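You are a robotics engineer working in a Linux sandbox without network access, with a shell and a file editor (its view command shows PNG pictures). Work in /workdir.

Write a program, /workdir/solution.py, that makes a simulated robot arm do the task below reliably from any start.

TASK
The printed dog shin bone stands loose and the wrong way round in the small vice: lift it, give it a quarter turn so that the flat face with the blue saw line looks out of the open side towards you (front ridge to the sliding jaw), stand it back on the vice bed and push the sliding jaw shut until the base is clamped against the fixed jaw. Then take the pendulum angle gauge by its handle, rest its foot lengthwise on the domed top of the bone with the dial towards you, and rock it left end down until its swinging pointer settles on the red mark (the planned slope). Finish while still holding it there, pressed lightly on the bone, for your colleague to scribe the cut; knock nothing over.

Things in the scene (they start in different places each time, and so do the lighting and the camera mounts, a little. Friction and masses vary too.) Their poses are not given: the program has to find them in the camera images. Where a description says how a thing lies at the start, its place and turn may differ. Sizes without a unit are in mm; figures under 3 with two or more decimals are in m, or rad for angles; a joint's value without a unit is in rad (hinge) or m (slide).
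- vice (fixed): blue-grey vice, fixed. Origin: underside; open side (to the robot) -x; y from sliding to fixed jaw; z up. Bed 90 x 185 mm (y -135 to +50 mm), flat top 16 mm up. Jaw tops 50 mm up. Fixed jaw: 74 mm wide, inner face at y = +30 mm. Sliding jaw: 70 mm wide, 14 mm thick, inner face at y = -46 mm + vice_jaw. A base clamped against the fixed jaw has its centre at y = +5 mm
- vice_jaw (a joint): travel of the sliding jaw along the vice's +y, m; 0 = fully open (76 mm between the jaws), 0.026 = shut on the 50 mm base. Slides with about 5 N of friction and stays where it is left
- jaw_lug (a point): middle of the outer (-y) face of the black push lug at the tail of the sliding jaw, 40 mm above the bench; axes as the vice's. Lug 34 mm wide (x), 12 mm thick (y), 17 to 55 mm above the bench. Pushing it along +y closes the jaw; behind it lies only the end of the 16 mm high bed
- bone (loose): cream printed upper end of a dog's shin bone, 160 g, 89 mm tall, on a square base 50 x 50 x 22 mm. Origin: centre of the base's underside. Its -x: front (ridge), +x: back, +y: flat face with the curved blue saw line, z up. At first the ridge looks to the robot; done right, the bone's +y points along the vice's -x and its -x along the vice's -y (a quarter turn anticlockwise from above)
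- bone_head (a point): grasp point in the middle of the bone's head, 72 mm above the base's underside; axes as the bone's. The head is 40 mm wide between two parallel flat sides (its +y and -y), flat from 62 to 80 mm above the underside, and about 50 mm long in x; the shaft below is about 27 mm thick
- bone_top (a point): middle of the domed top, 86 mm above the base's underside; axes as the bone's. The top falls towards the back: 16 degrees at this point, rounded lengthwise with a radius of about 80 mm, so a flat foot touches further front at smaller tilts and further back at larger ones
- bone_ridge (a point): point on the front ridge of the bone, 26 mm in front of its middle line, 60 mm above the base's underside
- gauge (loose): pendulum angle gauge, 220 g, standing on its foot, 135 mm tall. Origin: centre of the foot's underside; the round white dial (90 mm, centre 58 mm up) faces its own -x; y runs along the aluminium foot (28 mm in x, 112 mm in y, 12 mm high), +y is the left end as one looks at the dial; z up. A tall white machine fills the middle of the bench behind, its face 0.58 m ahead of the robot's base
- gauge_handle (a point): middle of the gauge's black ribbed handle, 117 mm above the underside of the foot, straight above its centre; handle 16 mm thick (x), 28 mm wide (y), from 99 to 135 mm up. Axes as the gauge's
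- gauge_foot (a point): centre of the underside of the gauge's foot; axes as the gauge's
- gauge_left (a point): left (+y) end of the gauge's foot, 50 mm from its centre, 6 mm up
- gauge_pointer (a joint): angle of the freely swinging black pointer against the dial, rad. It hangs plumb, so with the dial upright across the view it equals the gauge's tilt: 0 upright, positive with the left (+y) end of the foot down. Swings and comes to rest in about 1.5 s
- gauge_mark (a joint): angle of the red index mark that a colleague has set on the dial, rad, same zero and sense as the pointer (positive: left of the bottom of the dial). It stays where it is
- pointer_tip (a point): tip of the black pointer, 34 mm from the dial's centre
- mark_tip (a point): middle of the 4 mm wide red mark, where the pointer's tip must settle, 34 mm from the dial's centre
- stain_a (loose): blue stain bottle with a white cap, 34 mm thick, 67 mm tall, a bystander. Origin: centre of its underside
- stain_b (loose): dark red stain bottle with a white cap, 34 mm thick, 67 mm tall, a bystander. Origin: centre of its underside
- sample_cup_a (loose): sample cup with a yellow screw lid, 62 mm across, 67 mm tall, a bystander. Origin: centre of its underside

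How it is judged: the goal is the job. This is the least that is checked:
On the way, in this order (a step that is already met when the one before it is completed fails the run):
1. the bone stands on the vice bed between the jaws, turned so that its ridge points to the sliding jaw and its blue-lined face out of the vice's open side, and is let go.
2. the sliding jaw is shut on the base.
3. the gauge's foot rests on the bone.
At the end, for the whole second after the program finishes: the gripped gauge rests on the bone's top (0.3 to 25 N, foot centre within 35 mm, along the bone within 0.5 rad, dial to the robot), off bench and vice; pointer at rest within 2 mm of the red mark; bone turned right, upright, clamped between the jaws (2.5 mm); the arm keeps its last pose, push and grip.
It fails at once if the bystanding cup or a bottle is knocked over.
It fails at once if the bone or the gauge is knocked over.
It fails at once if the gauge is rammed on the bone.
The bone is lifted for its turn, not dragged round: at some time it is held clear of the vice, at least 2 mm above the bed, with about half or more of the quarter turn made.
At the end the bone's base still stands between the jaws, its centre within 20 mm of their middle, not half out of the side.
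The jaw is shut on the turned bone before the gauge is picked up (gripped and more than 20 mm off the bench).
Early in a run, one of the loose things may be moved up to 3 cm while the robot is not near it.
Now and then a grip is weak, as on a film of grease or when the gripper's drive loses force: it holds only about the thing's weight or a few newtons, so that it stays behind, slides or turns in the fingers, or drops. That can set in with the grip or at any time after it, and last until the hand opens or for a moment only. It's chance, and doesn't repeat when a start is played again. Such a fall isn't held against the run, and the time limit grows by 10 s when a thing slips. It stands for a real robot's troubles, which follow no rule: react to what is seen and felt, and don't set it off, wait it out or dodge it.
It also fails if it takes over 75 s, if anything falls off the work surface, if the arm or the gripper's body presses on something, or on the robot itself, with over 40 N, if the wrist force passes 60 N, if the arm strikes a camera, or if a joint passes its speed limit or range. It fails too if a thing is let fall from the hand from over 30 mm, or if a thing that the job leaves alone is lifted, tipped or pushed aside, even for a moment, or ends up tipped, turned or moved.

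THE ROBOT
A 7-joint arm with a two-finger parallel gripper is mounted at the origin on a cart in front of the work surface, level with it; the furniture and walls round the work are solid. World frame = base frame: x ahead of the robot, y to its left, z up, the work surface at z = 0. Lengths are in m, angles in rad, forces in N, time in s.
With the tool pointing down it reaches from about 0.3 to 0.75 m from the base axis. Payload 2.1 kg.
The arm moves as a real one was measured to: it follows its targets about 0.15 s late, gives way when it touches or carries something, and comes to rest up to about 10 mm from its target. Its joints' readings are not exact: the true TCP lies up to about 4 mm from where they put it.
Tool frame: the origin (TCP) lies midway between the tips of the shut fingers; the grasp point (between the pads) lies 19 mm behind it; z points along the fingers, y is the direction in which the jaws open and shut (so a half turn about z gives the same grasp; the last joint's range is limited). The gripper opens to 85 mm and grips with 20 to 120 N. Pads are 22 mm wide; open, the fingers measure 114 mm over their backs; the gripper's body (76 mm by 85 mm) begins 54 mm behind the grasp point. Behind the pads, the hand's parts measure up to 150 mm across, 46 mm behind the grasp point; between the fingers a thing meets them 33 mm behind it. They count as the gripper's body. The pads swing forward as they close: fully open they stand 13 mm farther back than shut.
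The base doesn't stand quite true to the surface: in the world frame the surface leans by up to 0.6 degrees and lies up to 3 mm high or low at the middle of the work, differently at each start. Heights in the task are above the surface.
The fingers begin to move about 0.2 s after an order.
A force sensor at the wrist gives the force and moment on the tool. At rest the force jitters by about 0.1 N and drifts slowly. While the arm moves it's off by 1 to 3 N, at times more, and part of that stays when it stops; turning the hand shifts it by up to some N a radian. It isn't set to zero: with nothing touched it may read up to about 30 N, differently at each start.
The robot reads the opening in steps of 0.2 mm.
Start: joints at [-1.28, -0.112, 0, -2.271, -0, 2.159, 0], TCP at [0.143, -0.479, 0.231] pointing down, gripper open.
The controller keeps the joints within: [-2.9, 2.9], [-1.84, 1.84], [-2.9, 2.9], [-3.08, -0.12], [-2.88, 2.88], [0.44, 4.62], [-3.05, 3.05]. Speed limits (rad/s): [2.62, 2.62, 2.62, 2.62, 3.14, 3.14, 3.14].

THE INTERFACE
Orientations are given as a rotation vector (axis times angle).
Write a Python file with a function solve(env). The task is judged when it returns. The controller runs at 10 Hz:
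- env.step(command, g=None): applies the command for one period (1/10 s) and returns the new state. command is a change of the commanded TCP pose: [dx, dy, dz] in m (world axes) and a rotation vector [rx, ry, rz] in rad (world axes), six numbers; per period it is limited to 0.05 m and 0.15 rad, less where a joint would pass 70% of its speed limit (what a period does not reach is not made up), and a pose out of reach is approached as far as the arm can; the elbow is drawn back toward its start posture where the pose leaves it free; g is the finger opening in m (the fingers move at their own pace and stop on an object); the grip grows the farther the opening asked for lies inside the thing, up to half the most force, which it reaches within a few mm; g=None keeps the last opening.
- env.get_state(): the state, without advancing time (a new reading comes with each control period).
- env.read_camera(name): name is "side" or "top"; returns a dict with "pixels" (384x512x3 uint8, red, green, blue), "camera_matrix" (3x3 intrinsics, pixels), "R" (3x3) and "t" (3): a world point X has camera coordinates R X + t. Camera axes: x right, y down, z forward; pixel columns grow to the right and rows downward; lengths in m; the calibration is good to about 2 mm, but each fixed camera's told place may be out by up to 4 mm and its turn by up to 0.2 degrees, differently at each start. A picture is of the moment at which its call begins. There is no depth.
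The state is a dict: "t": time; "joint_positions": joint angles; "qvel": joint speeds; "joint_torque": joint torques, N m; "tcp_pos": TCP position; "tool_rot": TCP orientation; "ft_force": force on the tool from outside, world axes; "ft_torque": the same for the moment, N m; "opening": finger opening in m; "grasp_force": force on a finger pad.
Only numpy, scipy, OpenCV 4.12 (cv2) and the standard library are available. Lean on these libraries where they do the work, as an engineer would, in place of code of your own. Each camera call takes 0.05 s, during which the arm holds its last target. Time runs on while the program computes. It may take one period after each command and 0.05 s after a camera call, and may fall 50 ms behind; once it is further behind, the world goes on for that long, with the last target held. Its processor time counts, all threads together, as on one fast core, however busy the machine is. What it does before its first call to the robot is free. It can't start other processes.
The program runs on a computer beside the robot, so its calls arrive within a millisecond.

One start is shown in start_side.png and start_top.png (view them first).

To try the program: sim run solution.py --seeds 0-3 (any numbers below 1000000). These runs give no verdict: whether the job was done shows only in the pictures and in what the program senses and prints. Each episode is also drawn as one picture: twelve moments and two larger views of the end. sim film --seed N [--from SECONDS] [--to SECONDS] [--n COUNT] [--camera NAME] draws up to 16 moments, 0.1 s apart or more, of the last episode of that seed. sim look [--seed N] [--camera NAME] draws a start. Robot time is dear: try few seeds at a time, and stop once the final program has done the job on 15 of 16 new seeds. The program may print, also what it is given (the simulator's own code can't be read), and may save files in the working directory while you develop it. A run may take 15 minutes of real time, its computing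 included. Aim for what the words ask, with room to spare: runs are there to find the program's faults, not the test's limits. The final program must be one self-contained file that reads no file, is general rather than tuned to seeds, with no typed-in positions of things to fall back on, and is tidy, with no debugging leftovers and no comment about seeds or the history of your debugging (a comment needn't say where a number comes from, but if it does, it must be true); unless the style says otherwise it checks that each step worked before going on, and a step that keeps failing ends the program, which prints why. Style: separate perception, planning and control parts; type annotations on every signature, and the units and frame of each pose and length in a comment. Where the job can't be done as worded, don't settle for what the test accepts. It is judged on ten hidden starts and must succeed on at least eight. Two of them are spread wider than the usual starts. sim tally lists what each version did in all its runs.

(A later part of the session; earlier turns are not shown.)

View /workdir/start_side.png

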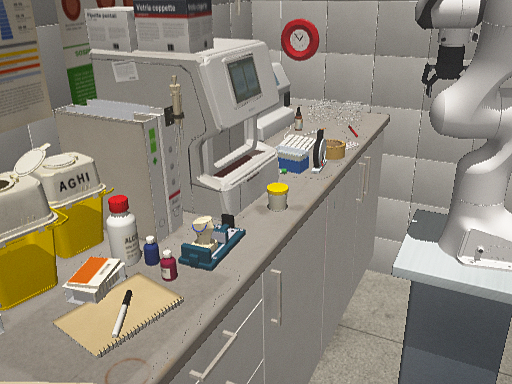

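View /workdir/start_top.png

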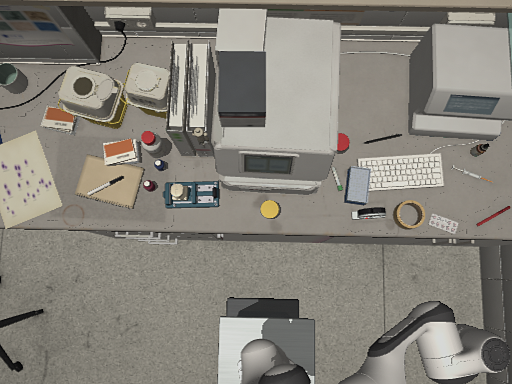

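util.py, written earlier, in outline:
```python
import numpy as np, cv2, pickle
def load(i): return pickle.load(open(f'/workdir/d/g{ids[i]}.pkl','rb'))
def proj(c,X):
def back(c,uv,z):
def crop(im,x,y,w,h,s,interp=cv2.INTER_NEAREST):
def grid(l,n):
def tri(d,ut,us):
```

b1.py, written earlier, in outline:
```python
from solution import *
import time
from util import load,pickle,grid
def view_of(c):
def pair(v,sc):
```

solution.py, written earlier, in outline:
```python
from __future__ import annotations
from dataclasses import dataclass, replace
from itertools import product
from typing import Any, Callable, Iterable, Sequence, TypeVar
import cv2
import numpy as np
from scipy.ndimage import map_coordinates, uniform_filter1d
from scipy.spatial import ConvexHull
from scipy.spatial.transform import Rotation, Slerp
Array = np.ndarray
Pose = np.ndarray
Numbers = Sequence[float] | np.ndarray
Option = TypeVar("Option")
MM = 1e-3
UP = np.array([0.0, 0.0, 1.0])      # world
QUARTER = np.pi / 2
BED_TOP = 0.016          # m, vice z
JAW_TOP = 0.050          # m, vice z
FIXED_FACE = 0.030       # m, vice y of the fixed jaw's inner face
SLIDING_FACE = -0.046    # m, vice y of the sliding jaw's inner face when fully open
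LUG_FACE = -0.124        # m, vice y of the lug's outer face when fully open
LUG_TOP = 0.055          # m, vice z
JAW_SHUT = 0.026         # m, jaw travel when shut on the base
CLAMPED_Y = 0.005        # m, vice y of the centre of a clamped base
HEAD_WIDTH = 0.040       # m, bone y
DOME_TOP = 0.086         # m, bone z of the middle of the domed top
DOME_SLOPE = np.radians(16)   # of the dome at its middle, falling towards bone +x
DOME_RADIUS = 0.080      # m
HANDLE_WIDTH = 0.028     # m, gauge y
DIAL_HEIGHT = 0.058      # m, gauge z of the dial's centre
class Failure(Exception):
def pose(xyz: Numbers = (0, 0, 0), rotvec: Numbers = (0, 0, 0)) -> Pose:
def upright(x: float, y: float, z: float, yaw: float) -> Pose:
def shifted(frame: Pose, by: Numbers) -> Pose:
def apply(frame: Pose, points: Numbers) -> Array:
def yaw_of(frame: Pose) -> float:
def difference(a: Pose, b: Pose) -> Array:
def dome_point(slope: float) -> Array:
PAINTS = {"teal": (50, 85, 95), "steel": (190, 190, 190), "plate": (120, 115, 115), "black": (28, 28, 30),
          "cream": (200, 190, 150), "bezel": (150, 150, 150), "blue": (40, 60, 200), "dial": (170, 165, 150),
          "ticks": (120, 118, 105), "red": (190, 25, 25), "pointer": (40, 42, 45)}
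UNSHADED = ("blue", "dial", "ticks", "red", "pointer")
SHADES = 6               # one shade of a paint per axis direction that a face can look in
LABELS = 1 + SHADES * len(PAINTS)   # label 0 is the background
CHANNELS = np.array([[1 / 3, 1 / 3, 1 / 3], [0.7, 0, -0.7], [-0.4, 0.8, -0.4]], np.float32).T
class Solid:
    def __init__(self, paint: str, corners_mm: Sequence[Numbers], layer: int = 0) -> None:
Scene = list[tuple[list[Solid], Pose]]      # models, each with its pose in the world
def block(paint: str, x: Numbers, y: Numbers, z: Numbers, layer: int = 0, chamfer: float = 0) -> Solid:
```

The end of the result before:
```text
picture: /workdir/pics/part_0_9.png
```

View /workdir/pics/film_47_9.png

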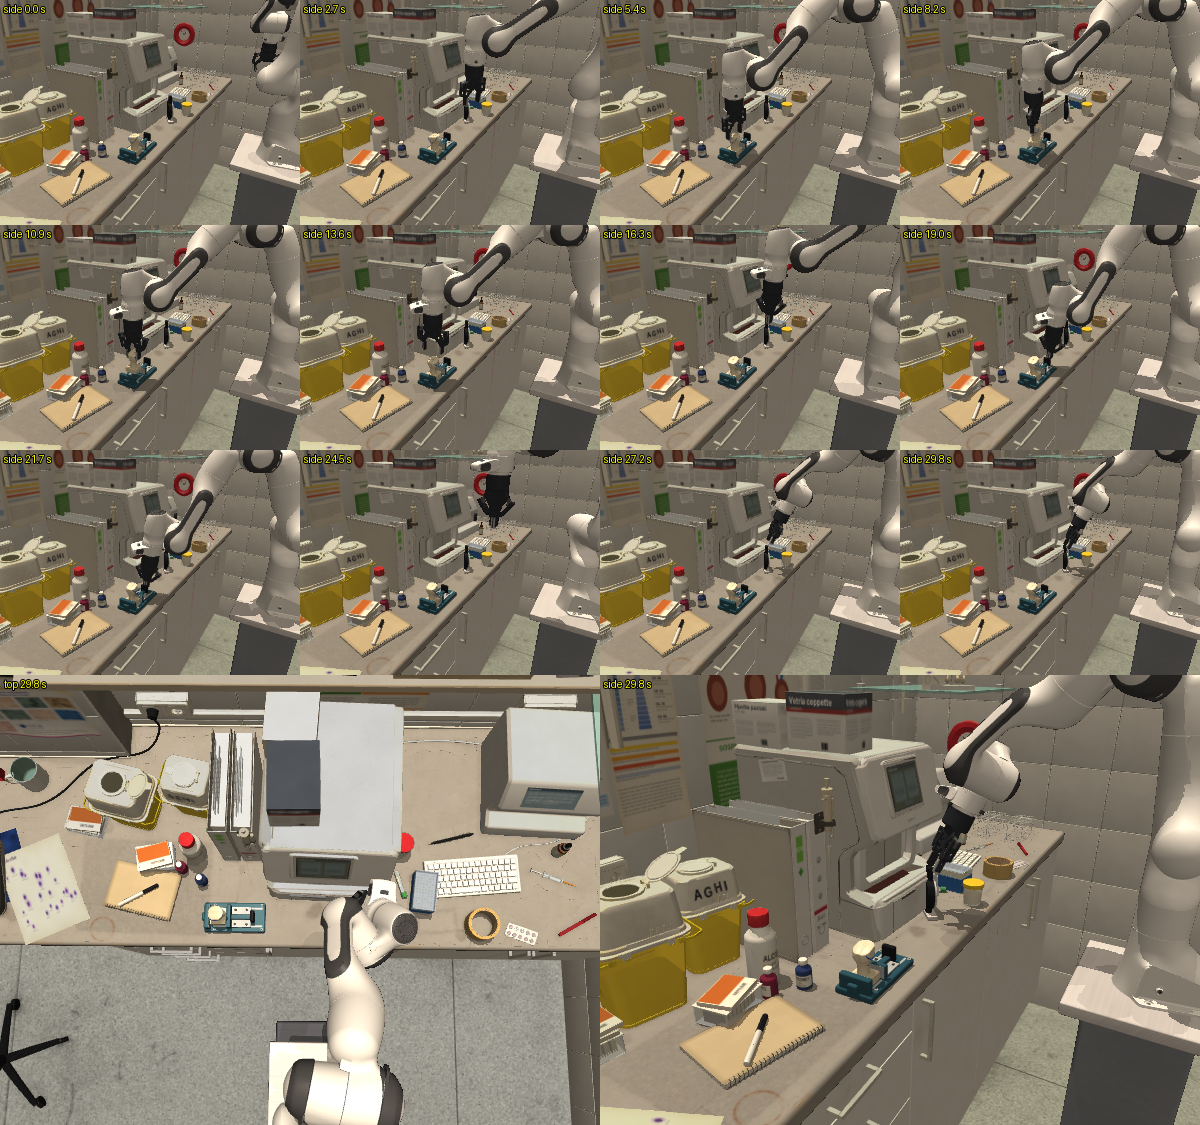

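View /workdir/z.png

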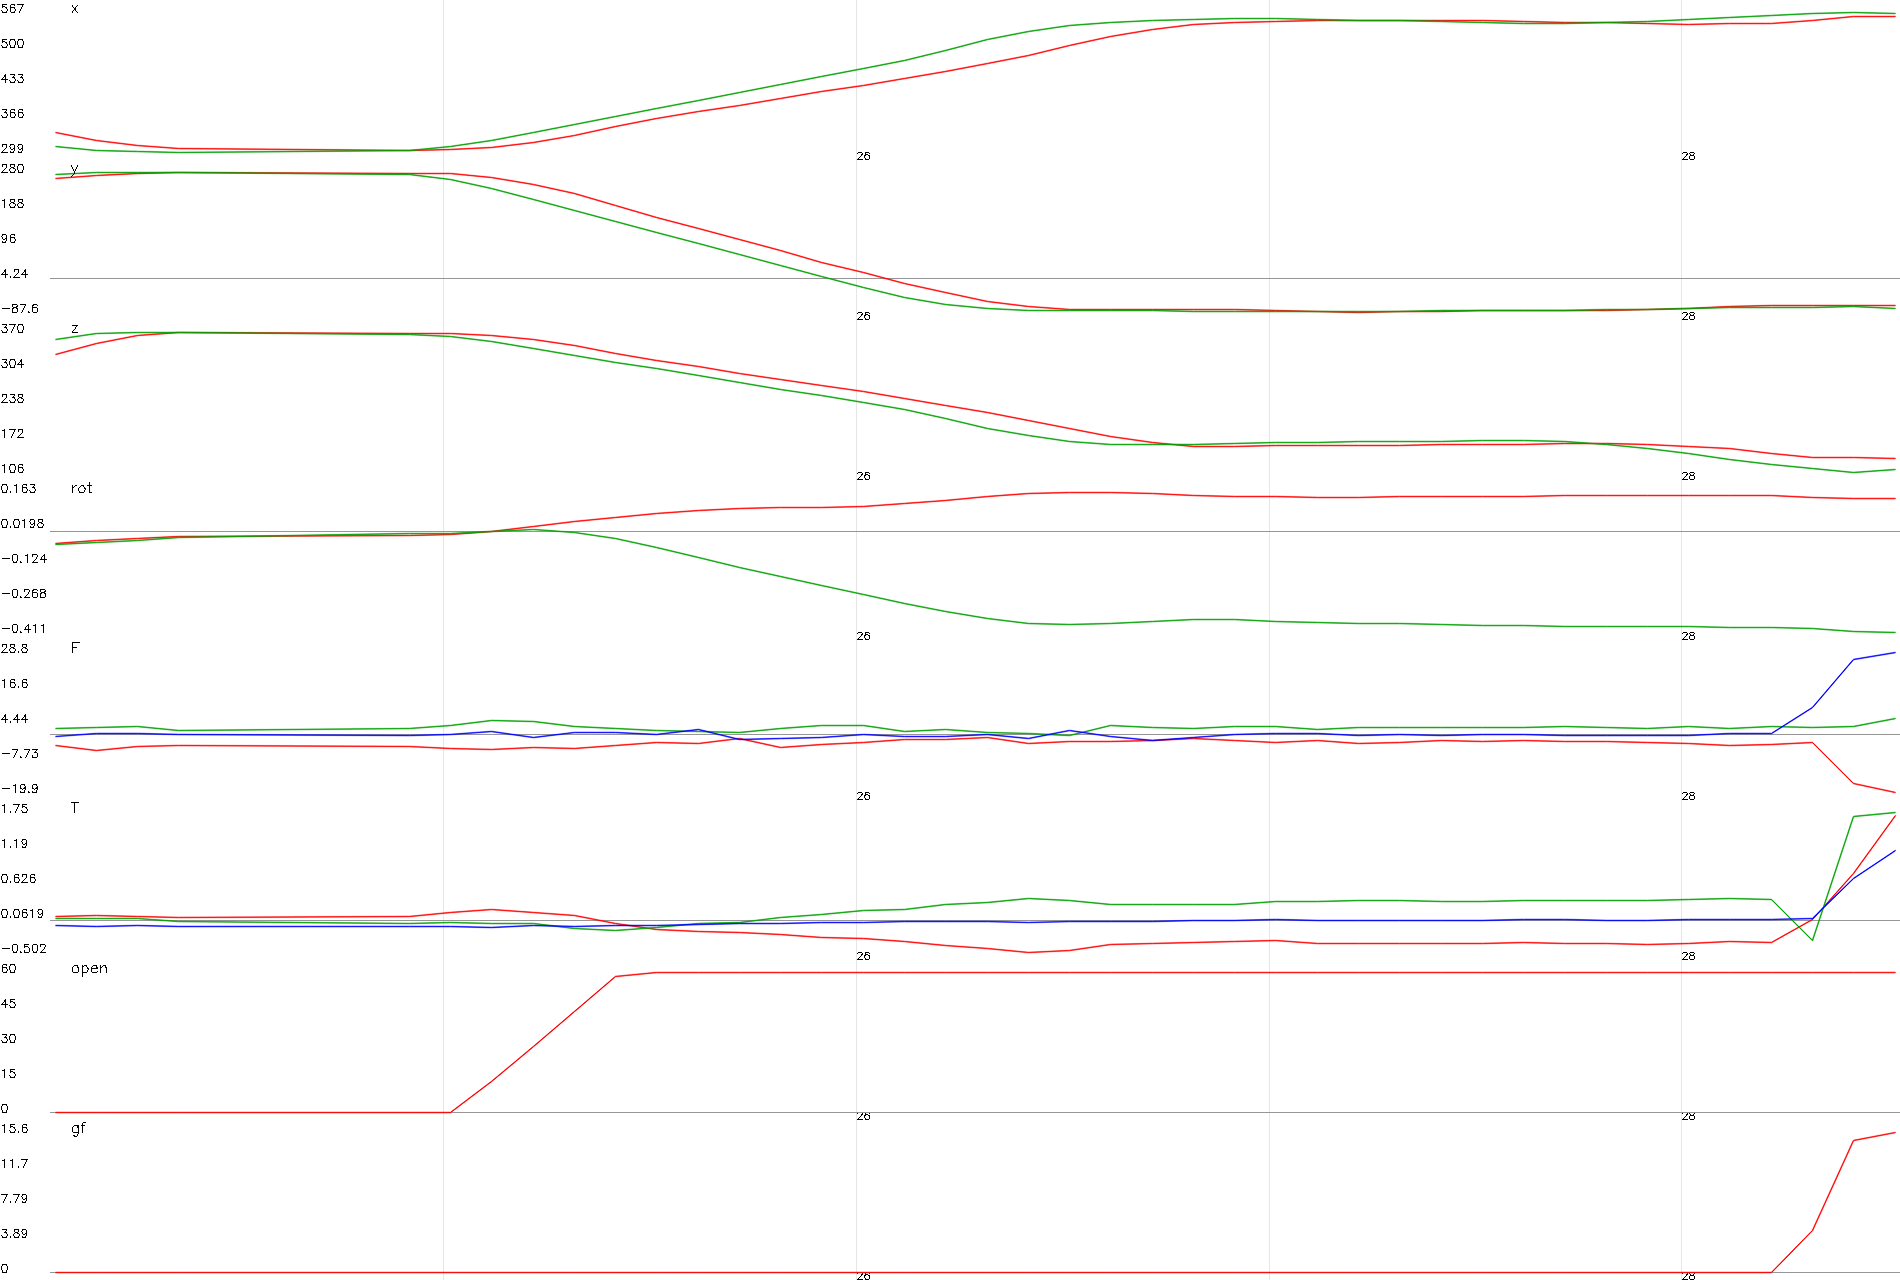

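```bash
cd /workdir; cat >> b1.py <<'E'
from util import ids,crop
def run(i):
    log,pics=pickle.load(open(f'd/r{ids[i] if i<40 else i}.pkl','rb'))
    V=[(n,s,view_of(c)) for n,s,c in pics];s,sh=find_vice(V[0][2],V[1][2])
    return log,[(n,st,v.moved(sh[n])) for n,st,v in V],s,sh
E
cat > b4.py <<'E'
from b1 import *
log,V,s,sh=run(9);print(sh);D=[]
for k,(n,st,v) in enumerate(V):
    if n=='top':
        side=V[k-1][2];g=find_gauge(side,v);print(st['t'],g[:2,3],yaw_of(g));D+=[pair(v,gauge_scene(g,v.eye,0,.3)[::2]),pair(side,gauge_scene(g,side.eye,0,.3))]
show(D,'z.png',2,7)
E
python3 b4.py
```

View /workdir/z.png

```text
{'top': array([-0.00181064,  0.00292508,  0.        ]), 'side': array([ 0.00737767, -0.01161405,  0.        ])}
0.0 [ 0.54877595 -0.09403202] 0.6153525836876246
15.0 [ 0.55737021 -0.0727524 ] 0.7048553816355797
24.3583 [ 0.55737315 -0.07315701] 0.7189954230205438
```

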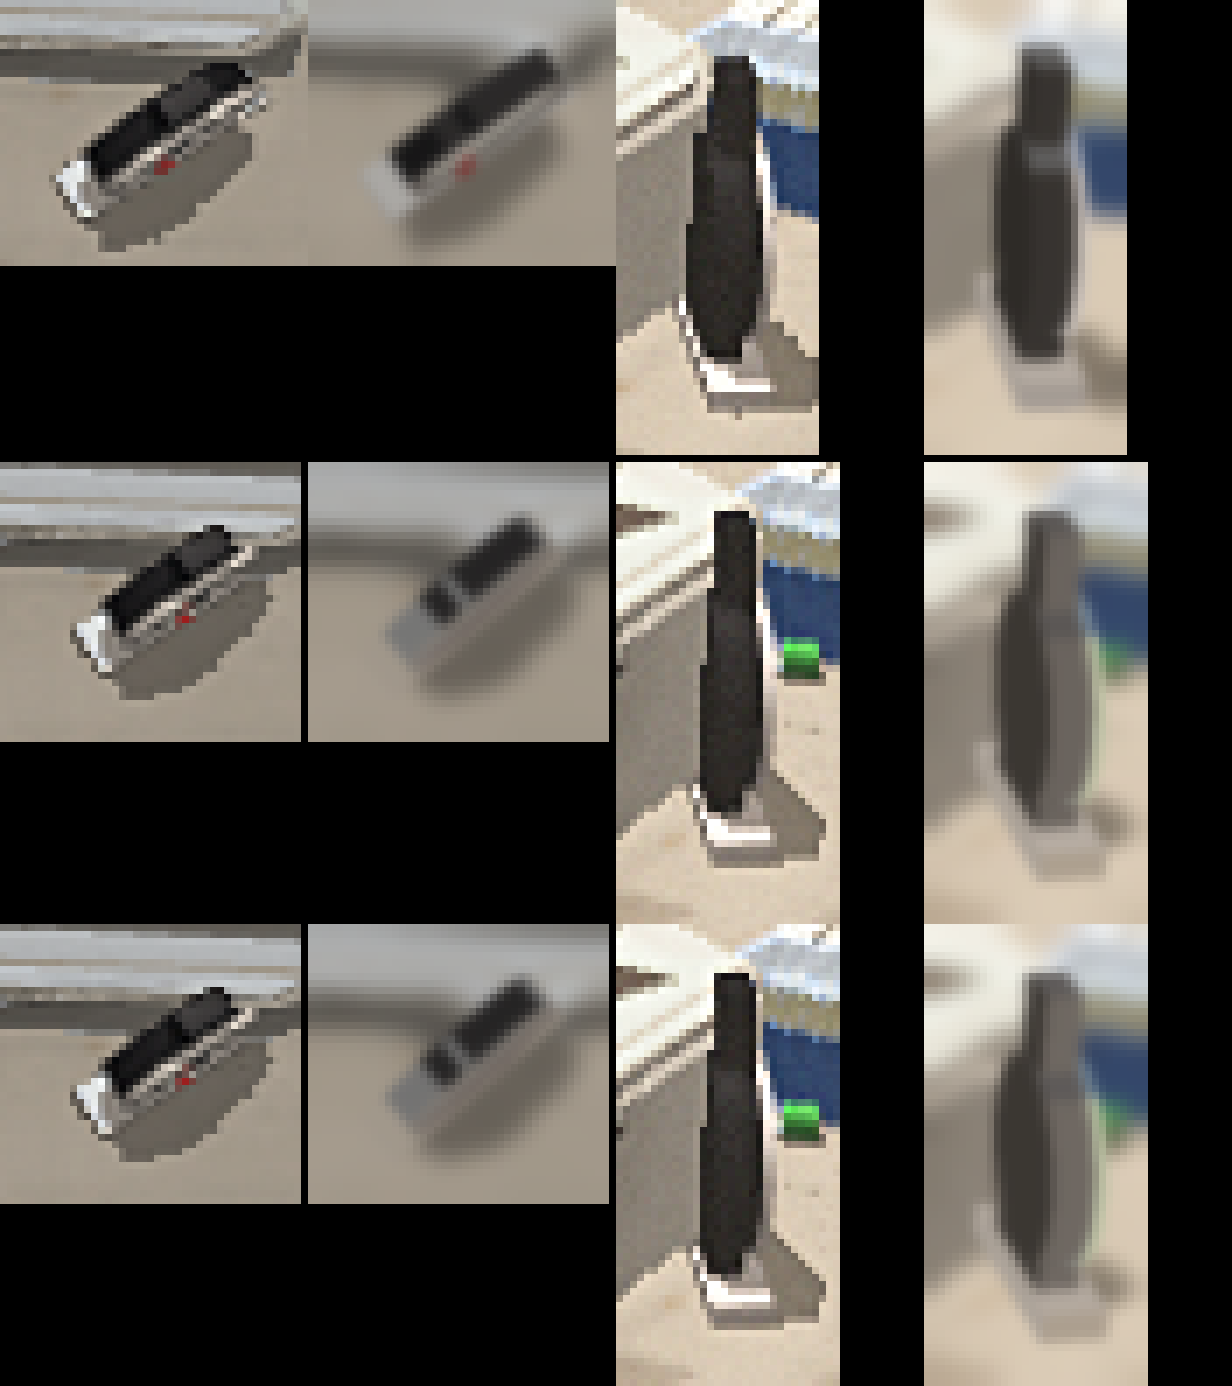

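```bash
cd /workdir; cat > dial.py <<'E'
from b1 import *
import solution as S
def shots(i):
    log,V,s,sh=run(i)
    k=[k for k,(n,st,v) in enumerate(V) if n=='top'][-1];g=find_gauge(V[k-1][2],V[k][2])
    hold=plan_gauge_hold(g,s.vice@upright(0,.005,.016,QUARTER));out=[]
    for n,st,v in V[k+1:]:
        G=pose(st['tcp_pos'],st['tool_rot'])@np.linalg.inv(hold);out.append((i,st['t'],v,G,float(np.arctan2(-G[2,1],G[2,2]))))
    return out
if __name__=='__main__':
  import sys
  A=[x for i in map(int,sys.argv[1:]) for x in shots(i)];pickle.dump(A,open('d/dial.pkl','wb'));D=[]
  for i,t,v,G,tilt in A:
    r=read_dial(v,G);sc=gauge_scene(r.gauge,v.eye,r.pointer,r.mark);p=Patch(v,sc);p.learn(sc,5)
    c=(v.project(apply(r.gauge,(-.01,0,.045)))-p.low).astype(int);f=lambda im:np.pad(im,((30,30),(30,30),(0,0)))[c[1]+30-22:c[1]+30+22,c[0]+30-16:c[0]+30+16]
    sharp=cv2.resize(p.palette.take(p.labels(sc),axis=0),p.shape[::-1],interpolation=cv2.INTER_AREA)
    D.append((f(p.raw),f(sharp[...,:3]+sharp[...,3:]*p.background)));e=v.eye-G[:3,3]
    print(i,t,'cos %.2f total %.3f ptr %.3f'%(-e@G[:3,0]/np.linalg.norm(e),tilt+r.mark,r.pointer))
  show(D[:20],'z.png',4,8)
E
python3 dial.py 2 32 38 3
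```

View /workdir/z.png

```text
2 35.9833 cos 0.87 total 0.298 ptr 0.026
2 39.075 cos 0.62 total 0.316 ptr 0.040
2 44.2667 cos 0.63 total 0.346 ptr 0.035
2 49.3167 cos 0.88 total 0.237 ptr 0.004
32 39.95 cos 0.84 total 0.166 ptr -0.013
32 43.4583 cos 0.49 total 0.188 ptr -0.058
32 48.5667 cos 0.49 total 0.199 ptr -0.014
32 51.15 cos 0.49 total 0.169 ptr -0.033
32 53.675 cos 0.49 total 0.181 ptr -0.034
32 58.6083 cos 0.85 total 0.152 ptr 0.008
38 34.9583 cos 0.89 total 0.173 ptr 0.026
38 37.9667 cos 0.61 total 0.255 ptr 0.057
38 42.8833 cos 0.62 total 0.214 ptr 0.022
38 47.8917 cos 0.89 total 0.138 ptr 0.022
3 36.525 cos 0.85 total 0.180 ptr 0.014
3 39.4333 cos 0.48 total 0.190 ptr -0.024
3 44.025 cos 0.48 total 0.196 ptr -0.021
```

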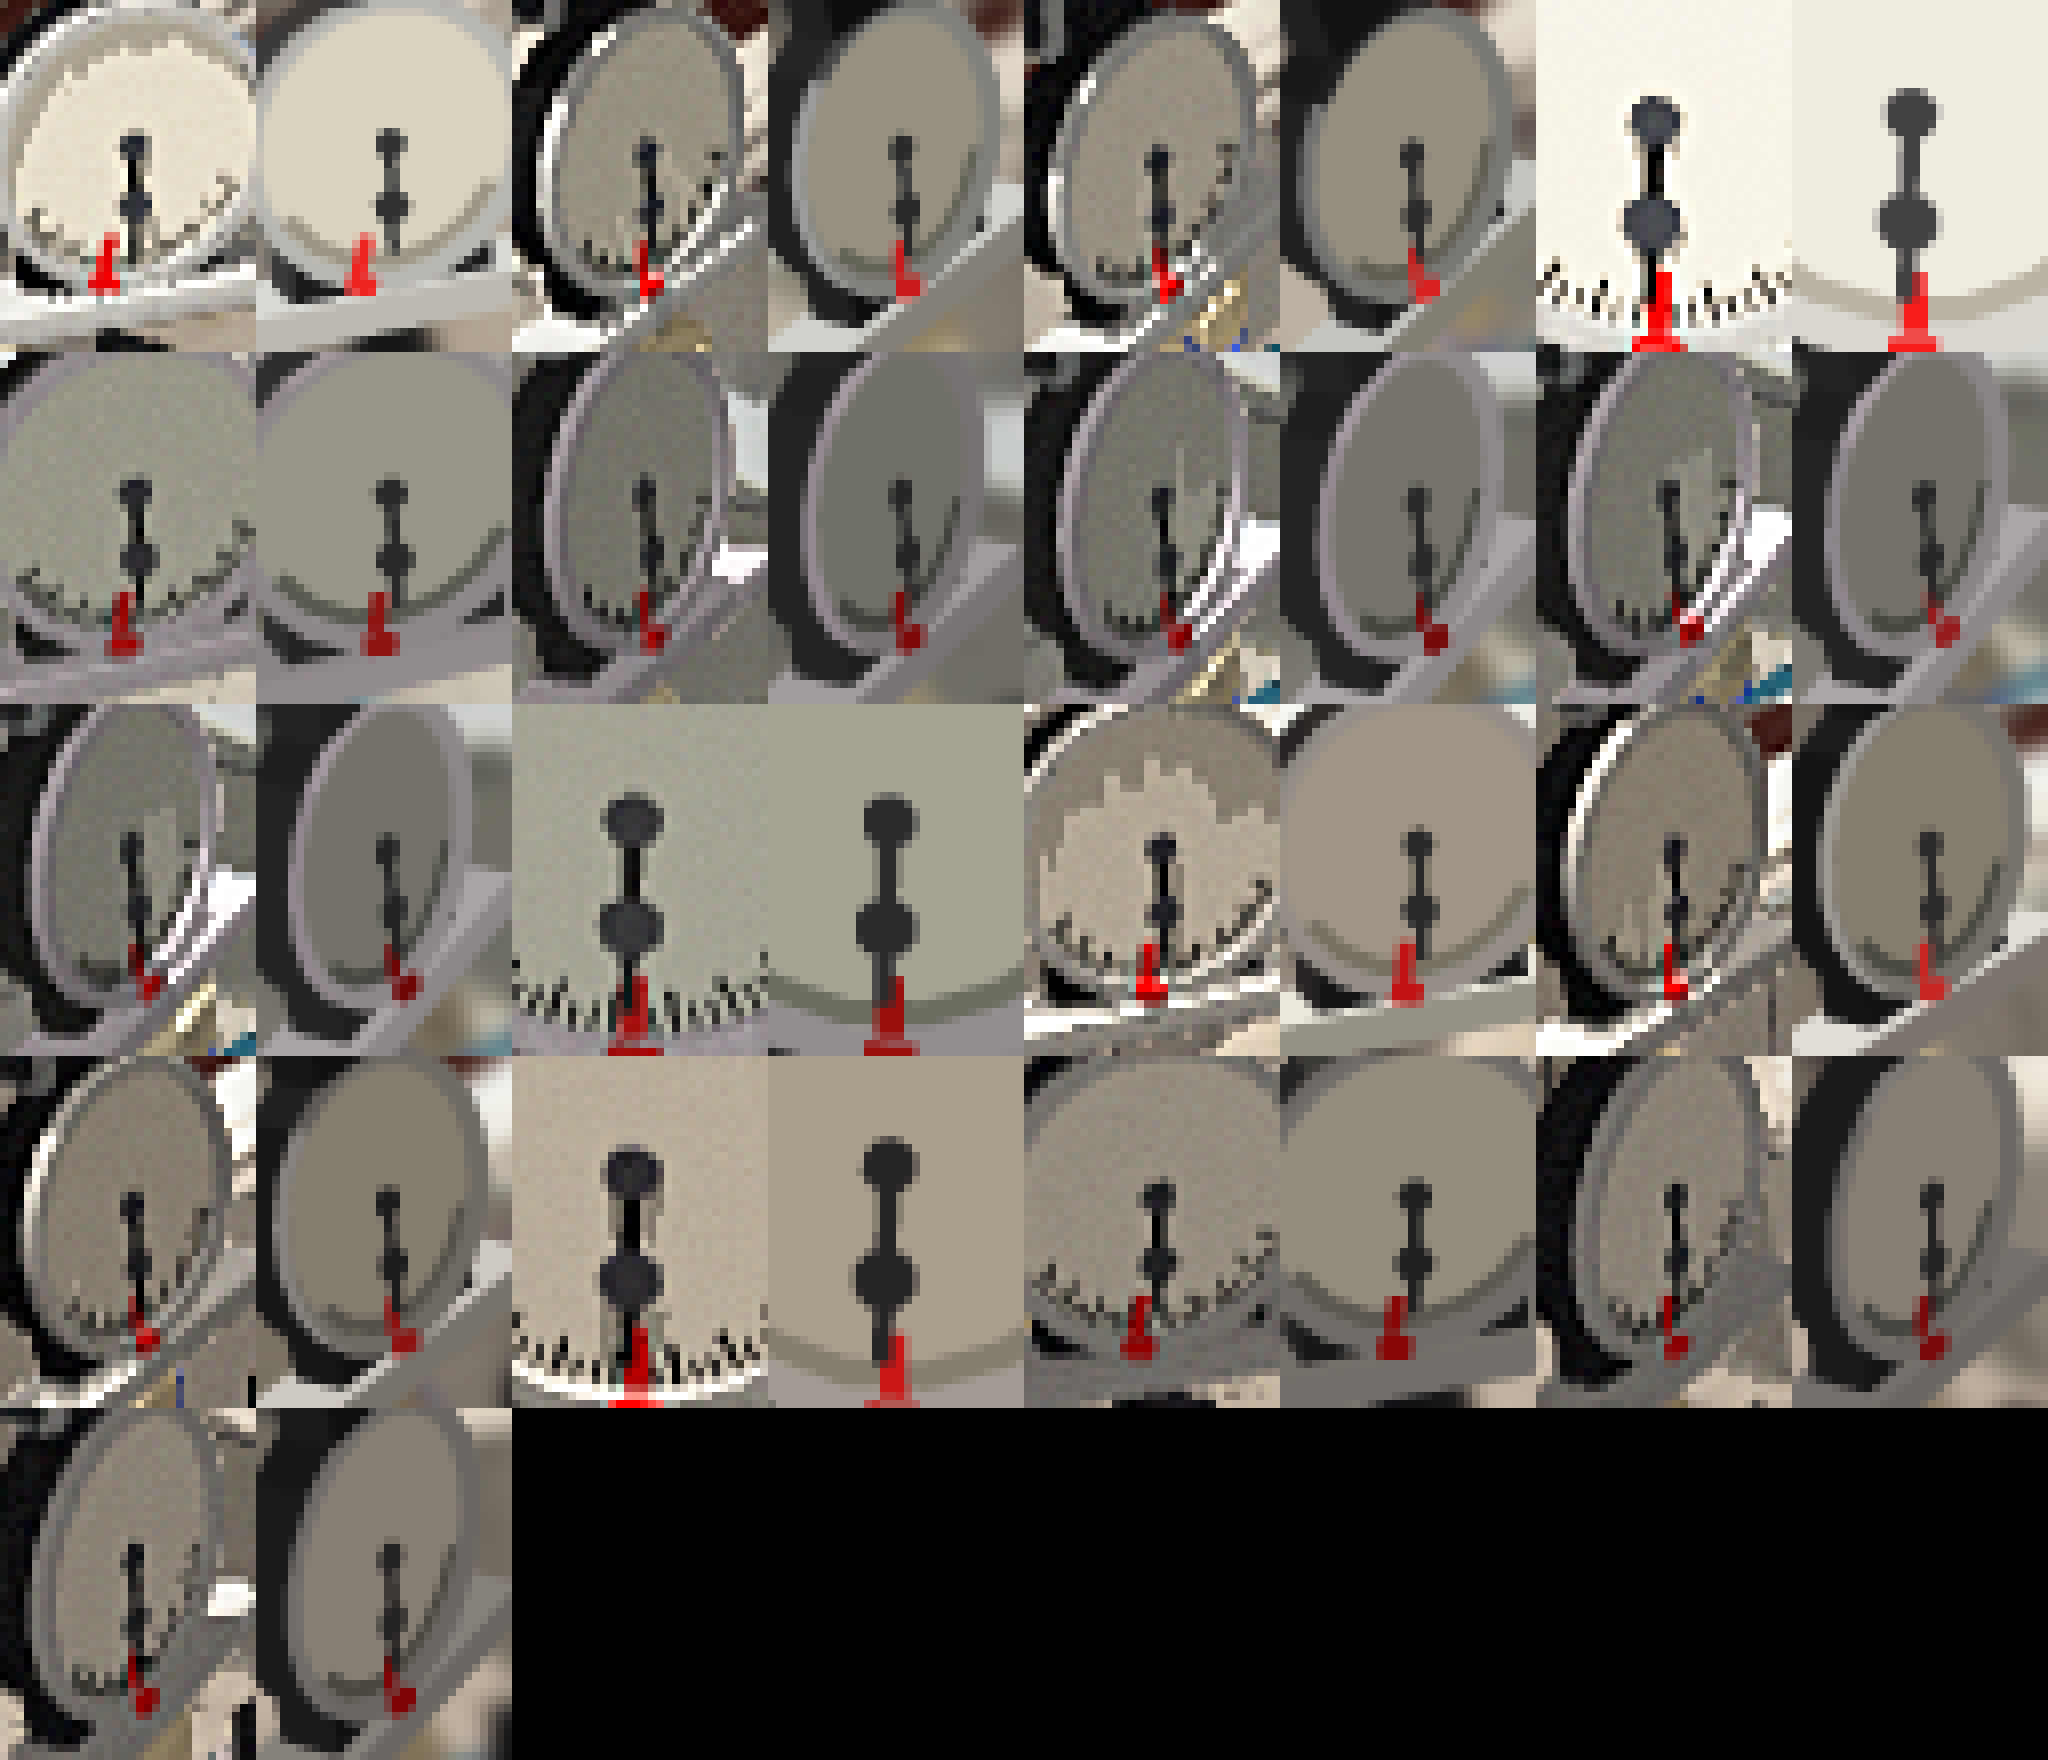

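```bash
cd /workdir; cat > caltail.py <<'E'


import pickle as _pk
def solve(env):
    j=Job(env);a=j.arm;side,top=j.view('side'),j.view('top');out=[]
    a.move([upright(.33,-.3,.3,0)@POINT_DOWN]);a.wait(2.5)
    g=find_gauge(j.view('side'),j.view('top'));hold=grip_pose((0,0,.121),.014,0.08)
    hover=backed_off(g@hold,.055);a.move([in_lane(hover,.21),hover],opening=.072);a.settle();a.move([g@hold],STEADY);a.settle();print(a.grip(.028))
    a.move([shifted(g,.08*UP)@hold],.12);a.move([carried(g)@hold,upright(.45,.3,.14,0)@hold])
    try:
      for P,shots in(((.5,.3,.14),[(0,0),(0,.1),(0,.2),(.5,.2),(.9,.2),(1.1,.2),(1.1,.1),(.9,.1),(.9,.3),(1.1,.3),(.9,.0)]),
                     ((.17,.64,.33),[(0,0),(.5,0),(1.,0),(1.,.2),(.5,.2),(0,.2),(-.5,.2),(-.5,.4),(0,.4),(.5,.4),(1.,.4),(1.3,.4)])):
        e=side.eye-P;y0=np.arctan2(-e[1],-e[0])
        for az,t in shots:
            a.move([upright(*P,y0+az)@pose(rotvec=(-t,0,0))@hold]);a.wait(1.3)
            G=a.tcp@np.linalg.inv(hold);out.append((0,a.state['t'],j.view('side'),G,j.tilt(hold)))
    finally:
        _pk.dump([(o[0],o[1],(o[2].pixels,o[2].lens,o[2].world),o[3],o[4]) for o in out],open('/workdir/d/cal%d.pkl'%int(abs(g[1,3])*1000),'wb'));print(len(out),int(abs(g[1,3])*1000))
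E
cat solution.py caltail.py > cal.py; sim run cal.py --seeds 20,12
```

```text
seed 20: ran (60.33 s, 0.28 s of it while the program computed)
  peaks (forces smoothed over 0.04 s; joint_speed as a share of its limit): {'wrist_N': 8.42, 'joint_speed': 0.49}
  printed:
    True
    23 274
seed 12: ran (59.76 s, 0.41 s of it while the program computed)
  peaks (forces smoothed over 0.04 s; joint_speed as a share of its limit): {'wrist_N': 8.05, 'joint_speed': 0.5}
  printed:
    True
    23 235
seed 12 drawn, picture: /workdir/pics/film_49_12.png
seed 20 drawn, picture: /workdir/pics/film_49_20.png
2 run
```

```bash
cd /workdir; cat > c1.py <<'E'
from b1 import *
import solution as S
CAL=[[(k,t,View(*v),G,tl) for _,t,v,G,tl in pickle.load(open(f'd/cal{n}.pkl','rb'))] for k,n in enumerate((274,235))]
def az(v,G):
    e=v.eye-G[:3,3];return (yaw_of(G)-np.arctan2(-e[1],-e[0]))
def crops(v,r,w=16,h=22):
    sc=gauge_scene(r.gauge,v.eye,r.pointer,r.mark);p=Patch(v,sc);p.learn(sc,5)
    c=(v.project(apply(r.gauge,(-.01,0,.035)))-p.low).astype(int);f=lambda im:np.pad(im,((40,40),(40,40),(0,0)))[c[1]+40-h:c[1]+40+h,c[0]+40-w:c[0]+40+w]
    sharp=cv2.resize(p.palette.take(p.labels(sc),axis=0),p.shape[::-1],interpolation=cv2.INTER_AREA)
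    return f(p.raw),f(sharp[...,:3]+sharp[...,3:]*p.background)
if __name__=='__main__':
  D=[];T=[]
  for C in CAL:
    T.append([])
    for j,(k,t,v,G,tl) in enumerate(C):
        r=read_dial(v,G)
        if r is None:T[-1].append((az(v,G),tl,0,0,0));continue
        T[-1].append((az(v,G),tl,tl+r.mark,r.pointer,tl+r.mark-r.pointer))
        if j>=11 and k==1:D.append(crops(v,r,18,28))
  print(np.hstack(T).round(3));show(D,'z.png',4,7)
E
python3 c1.py
```

View /workdir/z.png

```text
[[-0.045  0.005  0.221 -0.013  0.233 -0.045  0.005  0.204  0.008  0.197]
 [-0.013  0.102  0.226 -0.007  0.233 -0.013  0.102  0.206  0.011  0.195]
 [-0.002  0.205  0.224 -0.004  0.228 -0.002  0.205  0.201 -0.005  0.206]
 [ 0.537  0.203  0.241 -0.02   0.262  0.537  0.203  0.226 -0.005  0.231]
 [ 0.921  0.2    0.24  -0.01   0.25   0.921  0.2    0.216 -0.033  0.249]
 [ 1.106  0.201  0.19  -0.094  0.284  1.106  0.201  0.221 -0.021  0.243]
 [ 1.108  0.109  0.264  0.028  0.236  1.108  0.109  0.251 -0.015  0.266]
 [ 0.895  0.076  0.244 -0.015  0.259  0.895  0.076  0.223 -0.048  0.272]
 [ 0.886  0.31   0.231 -0.004  0.235  0.886  0.31   0.225 -0.015  0.24 ]
 [ 1.107  0.31   0.211 -0.056  0.267  1.107  0.31   0.222 -0.037  0.258]
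 [ 0.912 -0.023  0.227 -0.047  0.274  0.912 -0.023  0.23  -0.029  0.259]
 [-0.025 -0.004  0.219 -0.006  0.225 -0.025 -0.004  0.193  0.008  0.186]
 [ 0.542  0.001  0.229 -0.009  0.238  0.541  0.001  0.199 -0.012  0.21 ]
 [ 1.027  0.002 -0.247 -0.015 -0.232  1.028  0.002  0.216 -0.021  0.236]
 [ 1.029  0.16   0.124  0.147 -0.023  1.03   0.159  0.202 -0.038  0.24 ]
 [ 0.5    0.204  0.231 -0.01   0.24   0.499  0.205  0.2   -0.009  0.209]
 [ 0.006  0.207  0.221  0.002  0.219  0.005  0.206  0.193  0.005  0.188]
 [-0.495  0.202  0.21   0.013  0.196 -0.496  0.202  0.182  0.009  0.173]
 [-0.475  0.411  0.212  0.017  0.196 -0.478  0.409  0.184  0.011  0.173]
 [ 0.029  0.381  0.219  0.002  0.217  0.029  0.372  0.196  0.003  0.194]
 [ 0.576  0.387  0.235 -0.011  0.246  0.566  0.387  0.201 -0.02   0.221]
 [ 1.085  0.397  0.068  0.129 -0.061  1.076  0.395  0.206 -0.027  0.233]
 [ 1.386  0.405  0.     0.     0.     1.377  0.404  0.191 -0.034  0.225]]
```

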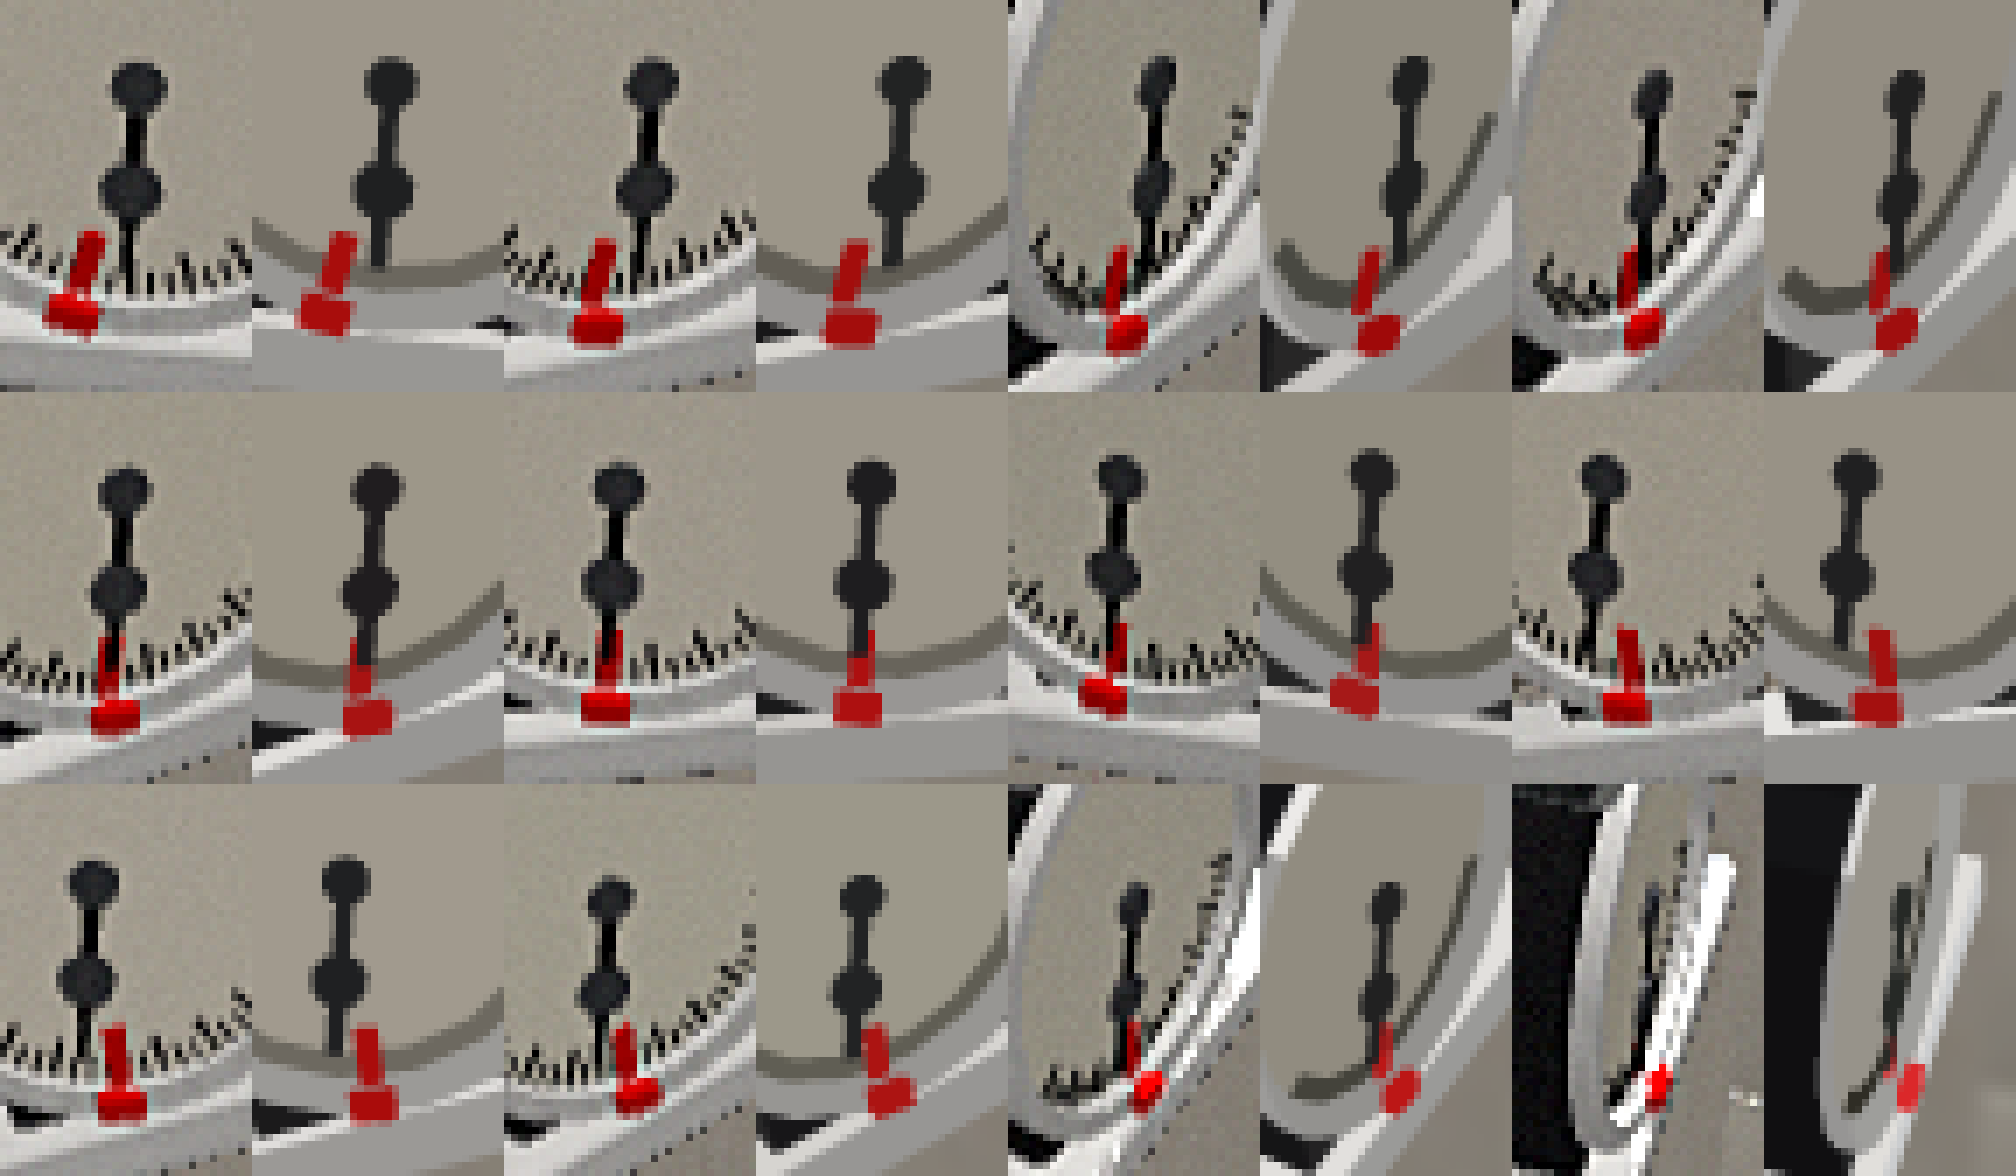

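```bash
cd /workdir; cat > c2.py <<'E'
from c1 import *
from multiprocessing import Pool
PAINTS_=S.PAINTS
D0=dict(xh=-11.7,xb=-11.9,xs=-11.7,rh=4.2,rb=5,bob=19.7,w0=1.5,w1=1.0,tip=35,xm=-10.2,m0=29.8,m1=40.5,xt0=-15.8,xt1=-13,t0=41,t1=45.7,tw=4,k0=35.5,k1=40,th=1)
def parts(d):
    P=[wheel("pointer",(d['xh']-d['th'],d['xh']+d['th']),[d['rh']],0,circle(10),4),wheel("pointer",(d['xb']-d['th'],d['xb']+d['th']),[d['rb']],-d['bob'],circle(10),4),
       Solid("pointer",[(d['xs']+e,s*w,z) for e in(-.5,.5) for s in(-1,1) for w,z in((d['w0'],0),(d['w1'],-d['tip']))],4)]
    M=[block("red",(d['xm']-.5,d['xm']+.5),(-2,2),(-d['m1'],-d['m0']),3),block("red",(d['xt0'],d['xt1']),(-d['tw'],d['tw']),(-d['t1'],-d['t0']),5)]
    Dl=[wheel("dial",(-9.2,-9),[40],58,circle(20),1)]+[wheel("ticks",(-9.3,-9.2),(d['k0'],d['k1']),58,(a,a+0.35),2) for a in np.arange(-3,3)*0.35]
    return Dl,P,M
def use(d): S.DIAL,S.POINTER,S.MARK=parts(d)
M0=[.220,.194]
items=[(k,j) for k in(0,1) for j in range(23) if abs(az(CAL[k][j][2],CAL[k][j][3]))<1.2 and not(k==0 and j in(13,14,21))]
keys=[k for k in D0 if k!='xh']
def work(a):
    (k,j),d,p,pitch=a;_,t,v,G,tl=CAL[k][j];use(d)
    if p is None:p=(read_dial(v,G).gauge-G)[[0,2],3]
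    B=lambda q,pt=pitch:gauge_scene(shifted(G@pose((0,0,.058),(0,pt[k],0))@pose((0,0,-.058)),(q[0],0,q[1])),v.eye,0,M0[k]-tl)
    p,c=fit([v],B,p,(.001,.001),(5,5),slice(1,None));pa=Patch(v,B(p));pa.learn(B(p),5);pa.focus(B(p)[1:]);r=pa.misfit(B(p))
    Jp=np.array([pa.misfit(B(p+e))-pa.misfit(B(p-e)) for e in np.eye(2)*5e-4]).T;Js=[]
    for q in keys:
        use({**d,q:d[q]+.4});a=pa.misfit(B(p));use({**d,q:d[q]-.4});Js.append((a-pa.misfit(B(p)))/.8)
    use(d);Js+=[pa.misfit(B(p,pitch+e))-pa.misfit(B(p,pitch-e)) for e in np.eye(2)*.015]
    Js=np.array(Js).T;Js=Js-Jp@np.linalg.lstsq(Jp,Js,rcond=None)[0]
    return p,c,Js.T@Js,Js.T@r
if __name__=='__main__':
  d=dict(D0);P=[None]*len(items);pitch=np.zeros(2)
  with Pool(4) as pool:
    for it in range(8):
        R=pool.map(work,[(i,d,p,pitch) for i,p in zip(items,P)]);P=[r[0] for r in R]
        H=sum(r[2] for r in R);g=sum(r[3] for r in R);dx=-np.linalg.solve(H+np.diag([3000]*len(keys)+[3e5]*2),g).clip(-.5,.5)
        for q,x in zip(keys,dx):d[q]=round(float(d[q]+x),2)
        pitch=pitch+dx[-2:]*.03*(it<0);print(np.mean([r[1] for r in R]),dx[-2:])
  print(d);print((np.array(P)*1e3).round(1).T);use(d);T=[]
  for C in CAL:
    T.append([])
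    for j,(k,t,v,G,tl) in enumerate(C):
        r=read_dial(v,G);T[-1].append((az(v,G),tl,0,0,0) if r is None else(az(v,G),tl,tl+r.mark,r.pointer,tl+r.mark-r.pointer))
  print(np.hstack(T).round(3))
  cv2.imwrite('z.png',grid([crop(v.pixels,*(v.project(apply(G,(0,0,.07)))-(50,70)),100,140,4) for k,t,v,G,tl in [CAL[0][j] for j in(5,11,13,22)]+[CAL[1][22]]],5))
E
OMP_NUM_THREADS=1 python3 c2.py
```

View /workdir/z.png

```text
6.727899911927014 [ 0.06231367 -0.03250456]
6.402337330143626 [ 0.07087093 -0.02041411]
6.3613498501661345 [ 0.07104382 -0.01427574]
6.379439760998982 [ 0.06933284 -0.01331407]
6.3597023545241935 [ 0.06761314 -0.00787716]
6.369042361654887 [ 0.06363254 -0.00646088]
6.379716640565453 [ 0.06334672 -0.00169874]
6.37625662873431 [ 0.06101653 -0.00353392]
{'xh': -11.7, 'xb': -12.14, 'xs': -12.0, 'rh': 4.38, 'rb': 5.04, 'bob': 18.98, 'w0': 1.61, 'w1': 0.96, 'tip': 34.81, 'xm': -10.36, 'm0': 29.46, 'm1': 40.49, 'xt0': -15.13, 'xt1': -12.71, 't0': 40.76, 't1': 45.69, 'tw': 3.96, 'k0': 37.02, 'k1': 38.82, 'th': 0.42}
[[ -3.2  -3.2  -2.9  -7.1  -9.4 -10.   -9.8  -8.9  -9.4 -10.2  -8.5  -7.1 -10.3  -9.5  -6.4  -3.3  -2.3  -5.8  -9.   -1.5  -1.1  -0.6   0.4   0.7   0.9   1.4   0.9   0.6   0.5   1.3  -5.8  -4.2
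   -3.3  -3.3  -3.8  -5.   -6.2  -5.2  -4.2  -3.   -2.7]
 [ -1.3  -1.6  -1.3  -0.4   1.2   1.5   1.6   1.1   0.5   0.9   1.4  -1.5  -0.4   0.3  -0.3  -0.2   0.8   0.8   0.8  -0.6  -1.   -1.   -2.   -2.4  -2.7  -2.5  -1.9  -3.   -3.1  -1.4   0.9   0.4
   -0.1  -0.1   1.2   2.    2.2   2.9   2.5   1.6   0.2]]
[[-0.045  0.005  0.222 -0.01   0.232 -0.045  0.005  0.206  0.003  0.203]
 [-0.013  0.102  0.228 -0.004  0.231 -0.013  0.102  0.201  0.001  0.2  ]
 [-0.002  0.205  0.227 -0.006  0.233 -0.002  0.205  0.202 -0.004  0.206]
 [ 0.537  0.203  0.231 -0.007  0.238  0.537  0.203  0.212  0.004  0.208]
 [ 0.921  0.2    0.219  0.024  0.194  0.921  0.2    0.197 -0.007  0.204]
 [ 1.106  0.201  0.194 -0.009  0.202  1.106  0.201  0.187  0.007  0.181]
 [ 1.108  0.109  0.222  0.049  0.173  1.108  0.109  0.196 -0.013  0.209]
 [ 0.895  0.076  0.222 -0.009  0.231  0.895  0.076  0.203 -0.029  0.232]
 [ 0.886  0.31   0.213  0.01   0.203  0.886  0.31   0.211  0.007  0.204]
 [ 1.107  0.31   0.174 -0.044  0.218  1.107  0.31   0.194 -0.015  0.209]
 [ 0.912 -0.023  0.213 -0.016  0.229  0.912 -0.023  0.214 -0.011  0.225]
 [-0.025 -0.004  0.221 -0.003  0.223 -0.025 -0.004  0.193  0.002  0.191]
 [ 0.542  0.001  0.22   0.003  0.218  0.541  0.001  0.189 -0.003  0.192]
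 [ 1.027  0.002 -0.26  -0.023 -0.236  1.028  0.002  0.183 -0.003  0.186]
 [ 1.029  0.16  -0.054 -0.037 -0.017  1.03   0.159  0.179 -0.008  0.186]
 [ 0.5    0.204  0.221  0.001  0.22   0.499  0.205  0.194  0.003  0.19 ]
 [ 0.006  0.207  0.219  0.003  0.217  0.005  0.206  0.193  0.005  0.189]
 [-0.495  0.202  0.218  0.005  0.213 -0.496  0.202  0.194  0.001  0.193]
 [-0.475  0.411  0.219  0.006  0.213 -0.478  0.409  0.194  0.011  0.183]
 [ 0.029  0.381  0.22   0.003  0.217  0.029  0.372  0.195  0.003  0.192]
 [ 0.576  0.387  0.225 -0.     0.225  0.566  0.387  0.193 -0.003  0.197]
 [ 1.085  0.397 -0.025 -0.25   0.225  1.076  0.395  0.196 -0.003  0.198]
 [ 1.386  0.405  0.     0.     0.     1.377  0.404  0.177  0.024  0.153]]
```

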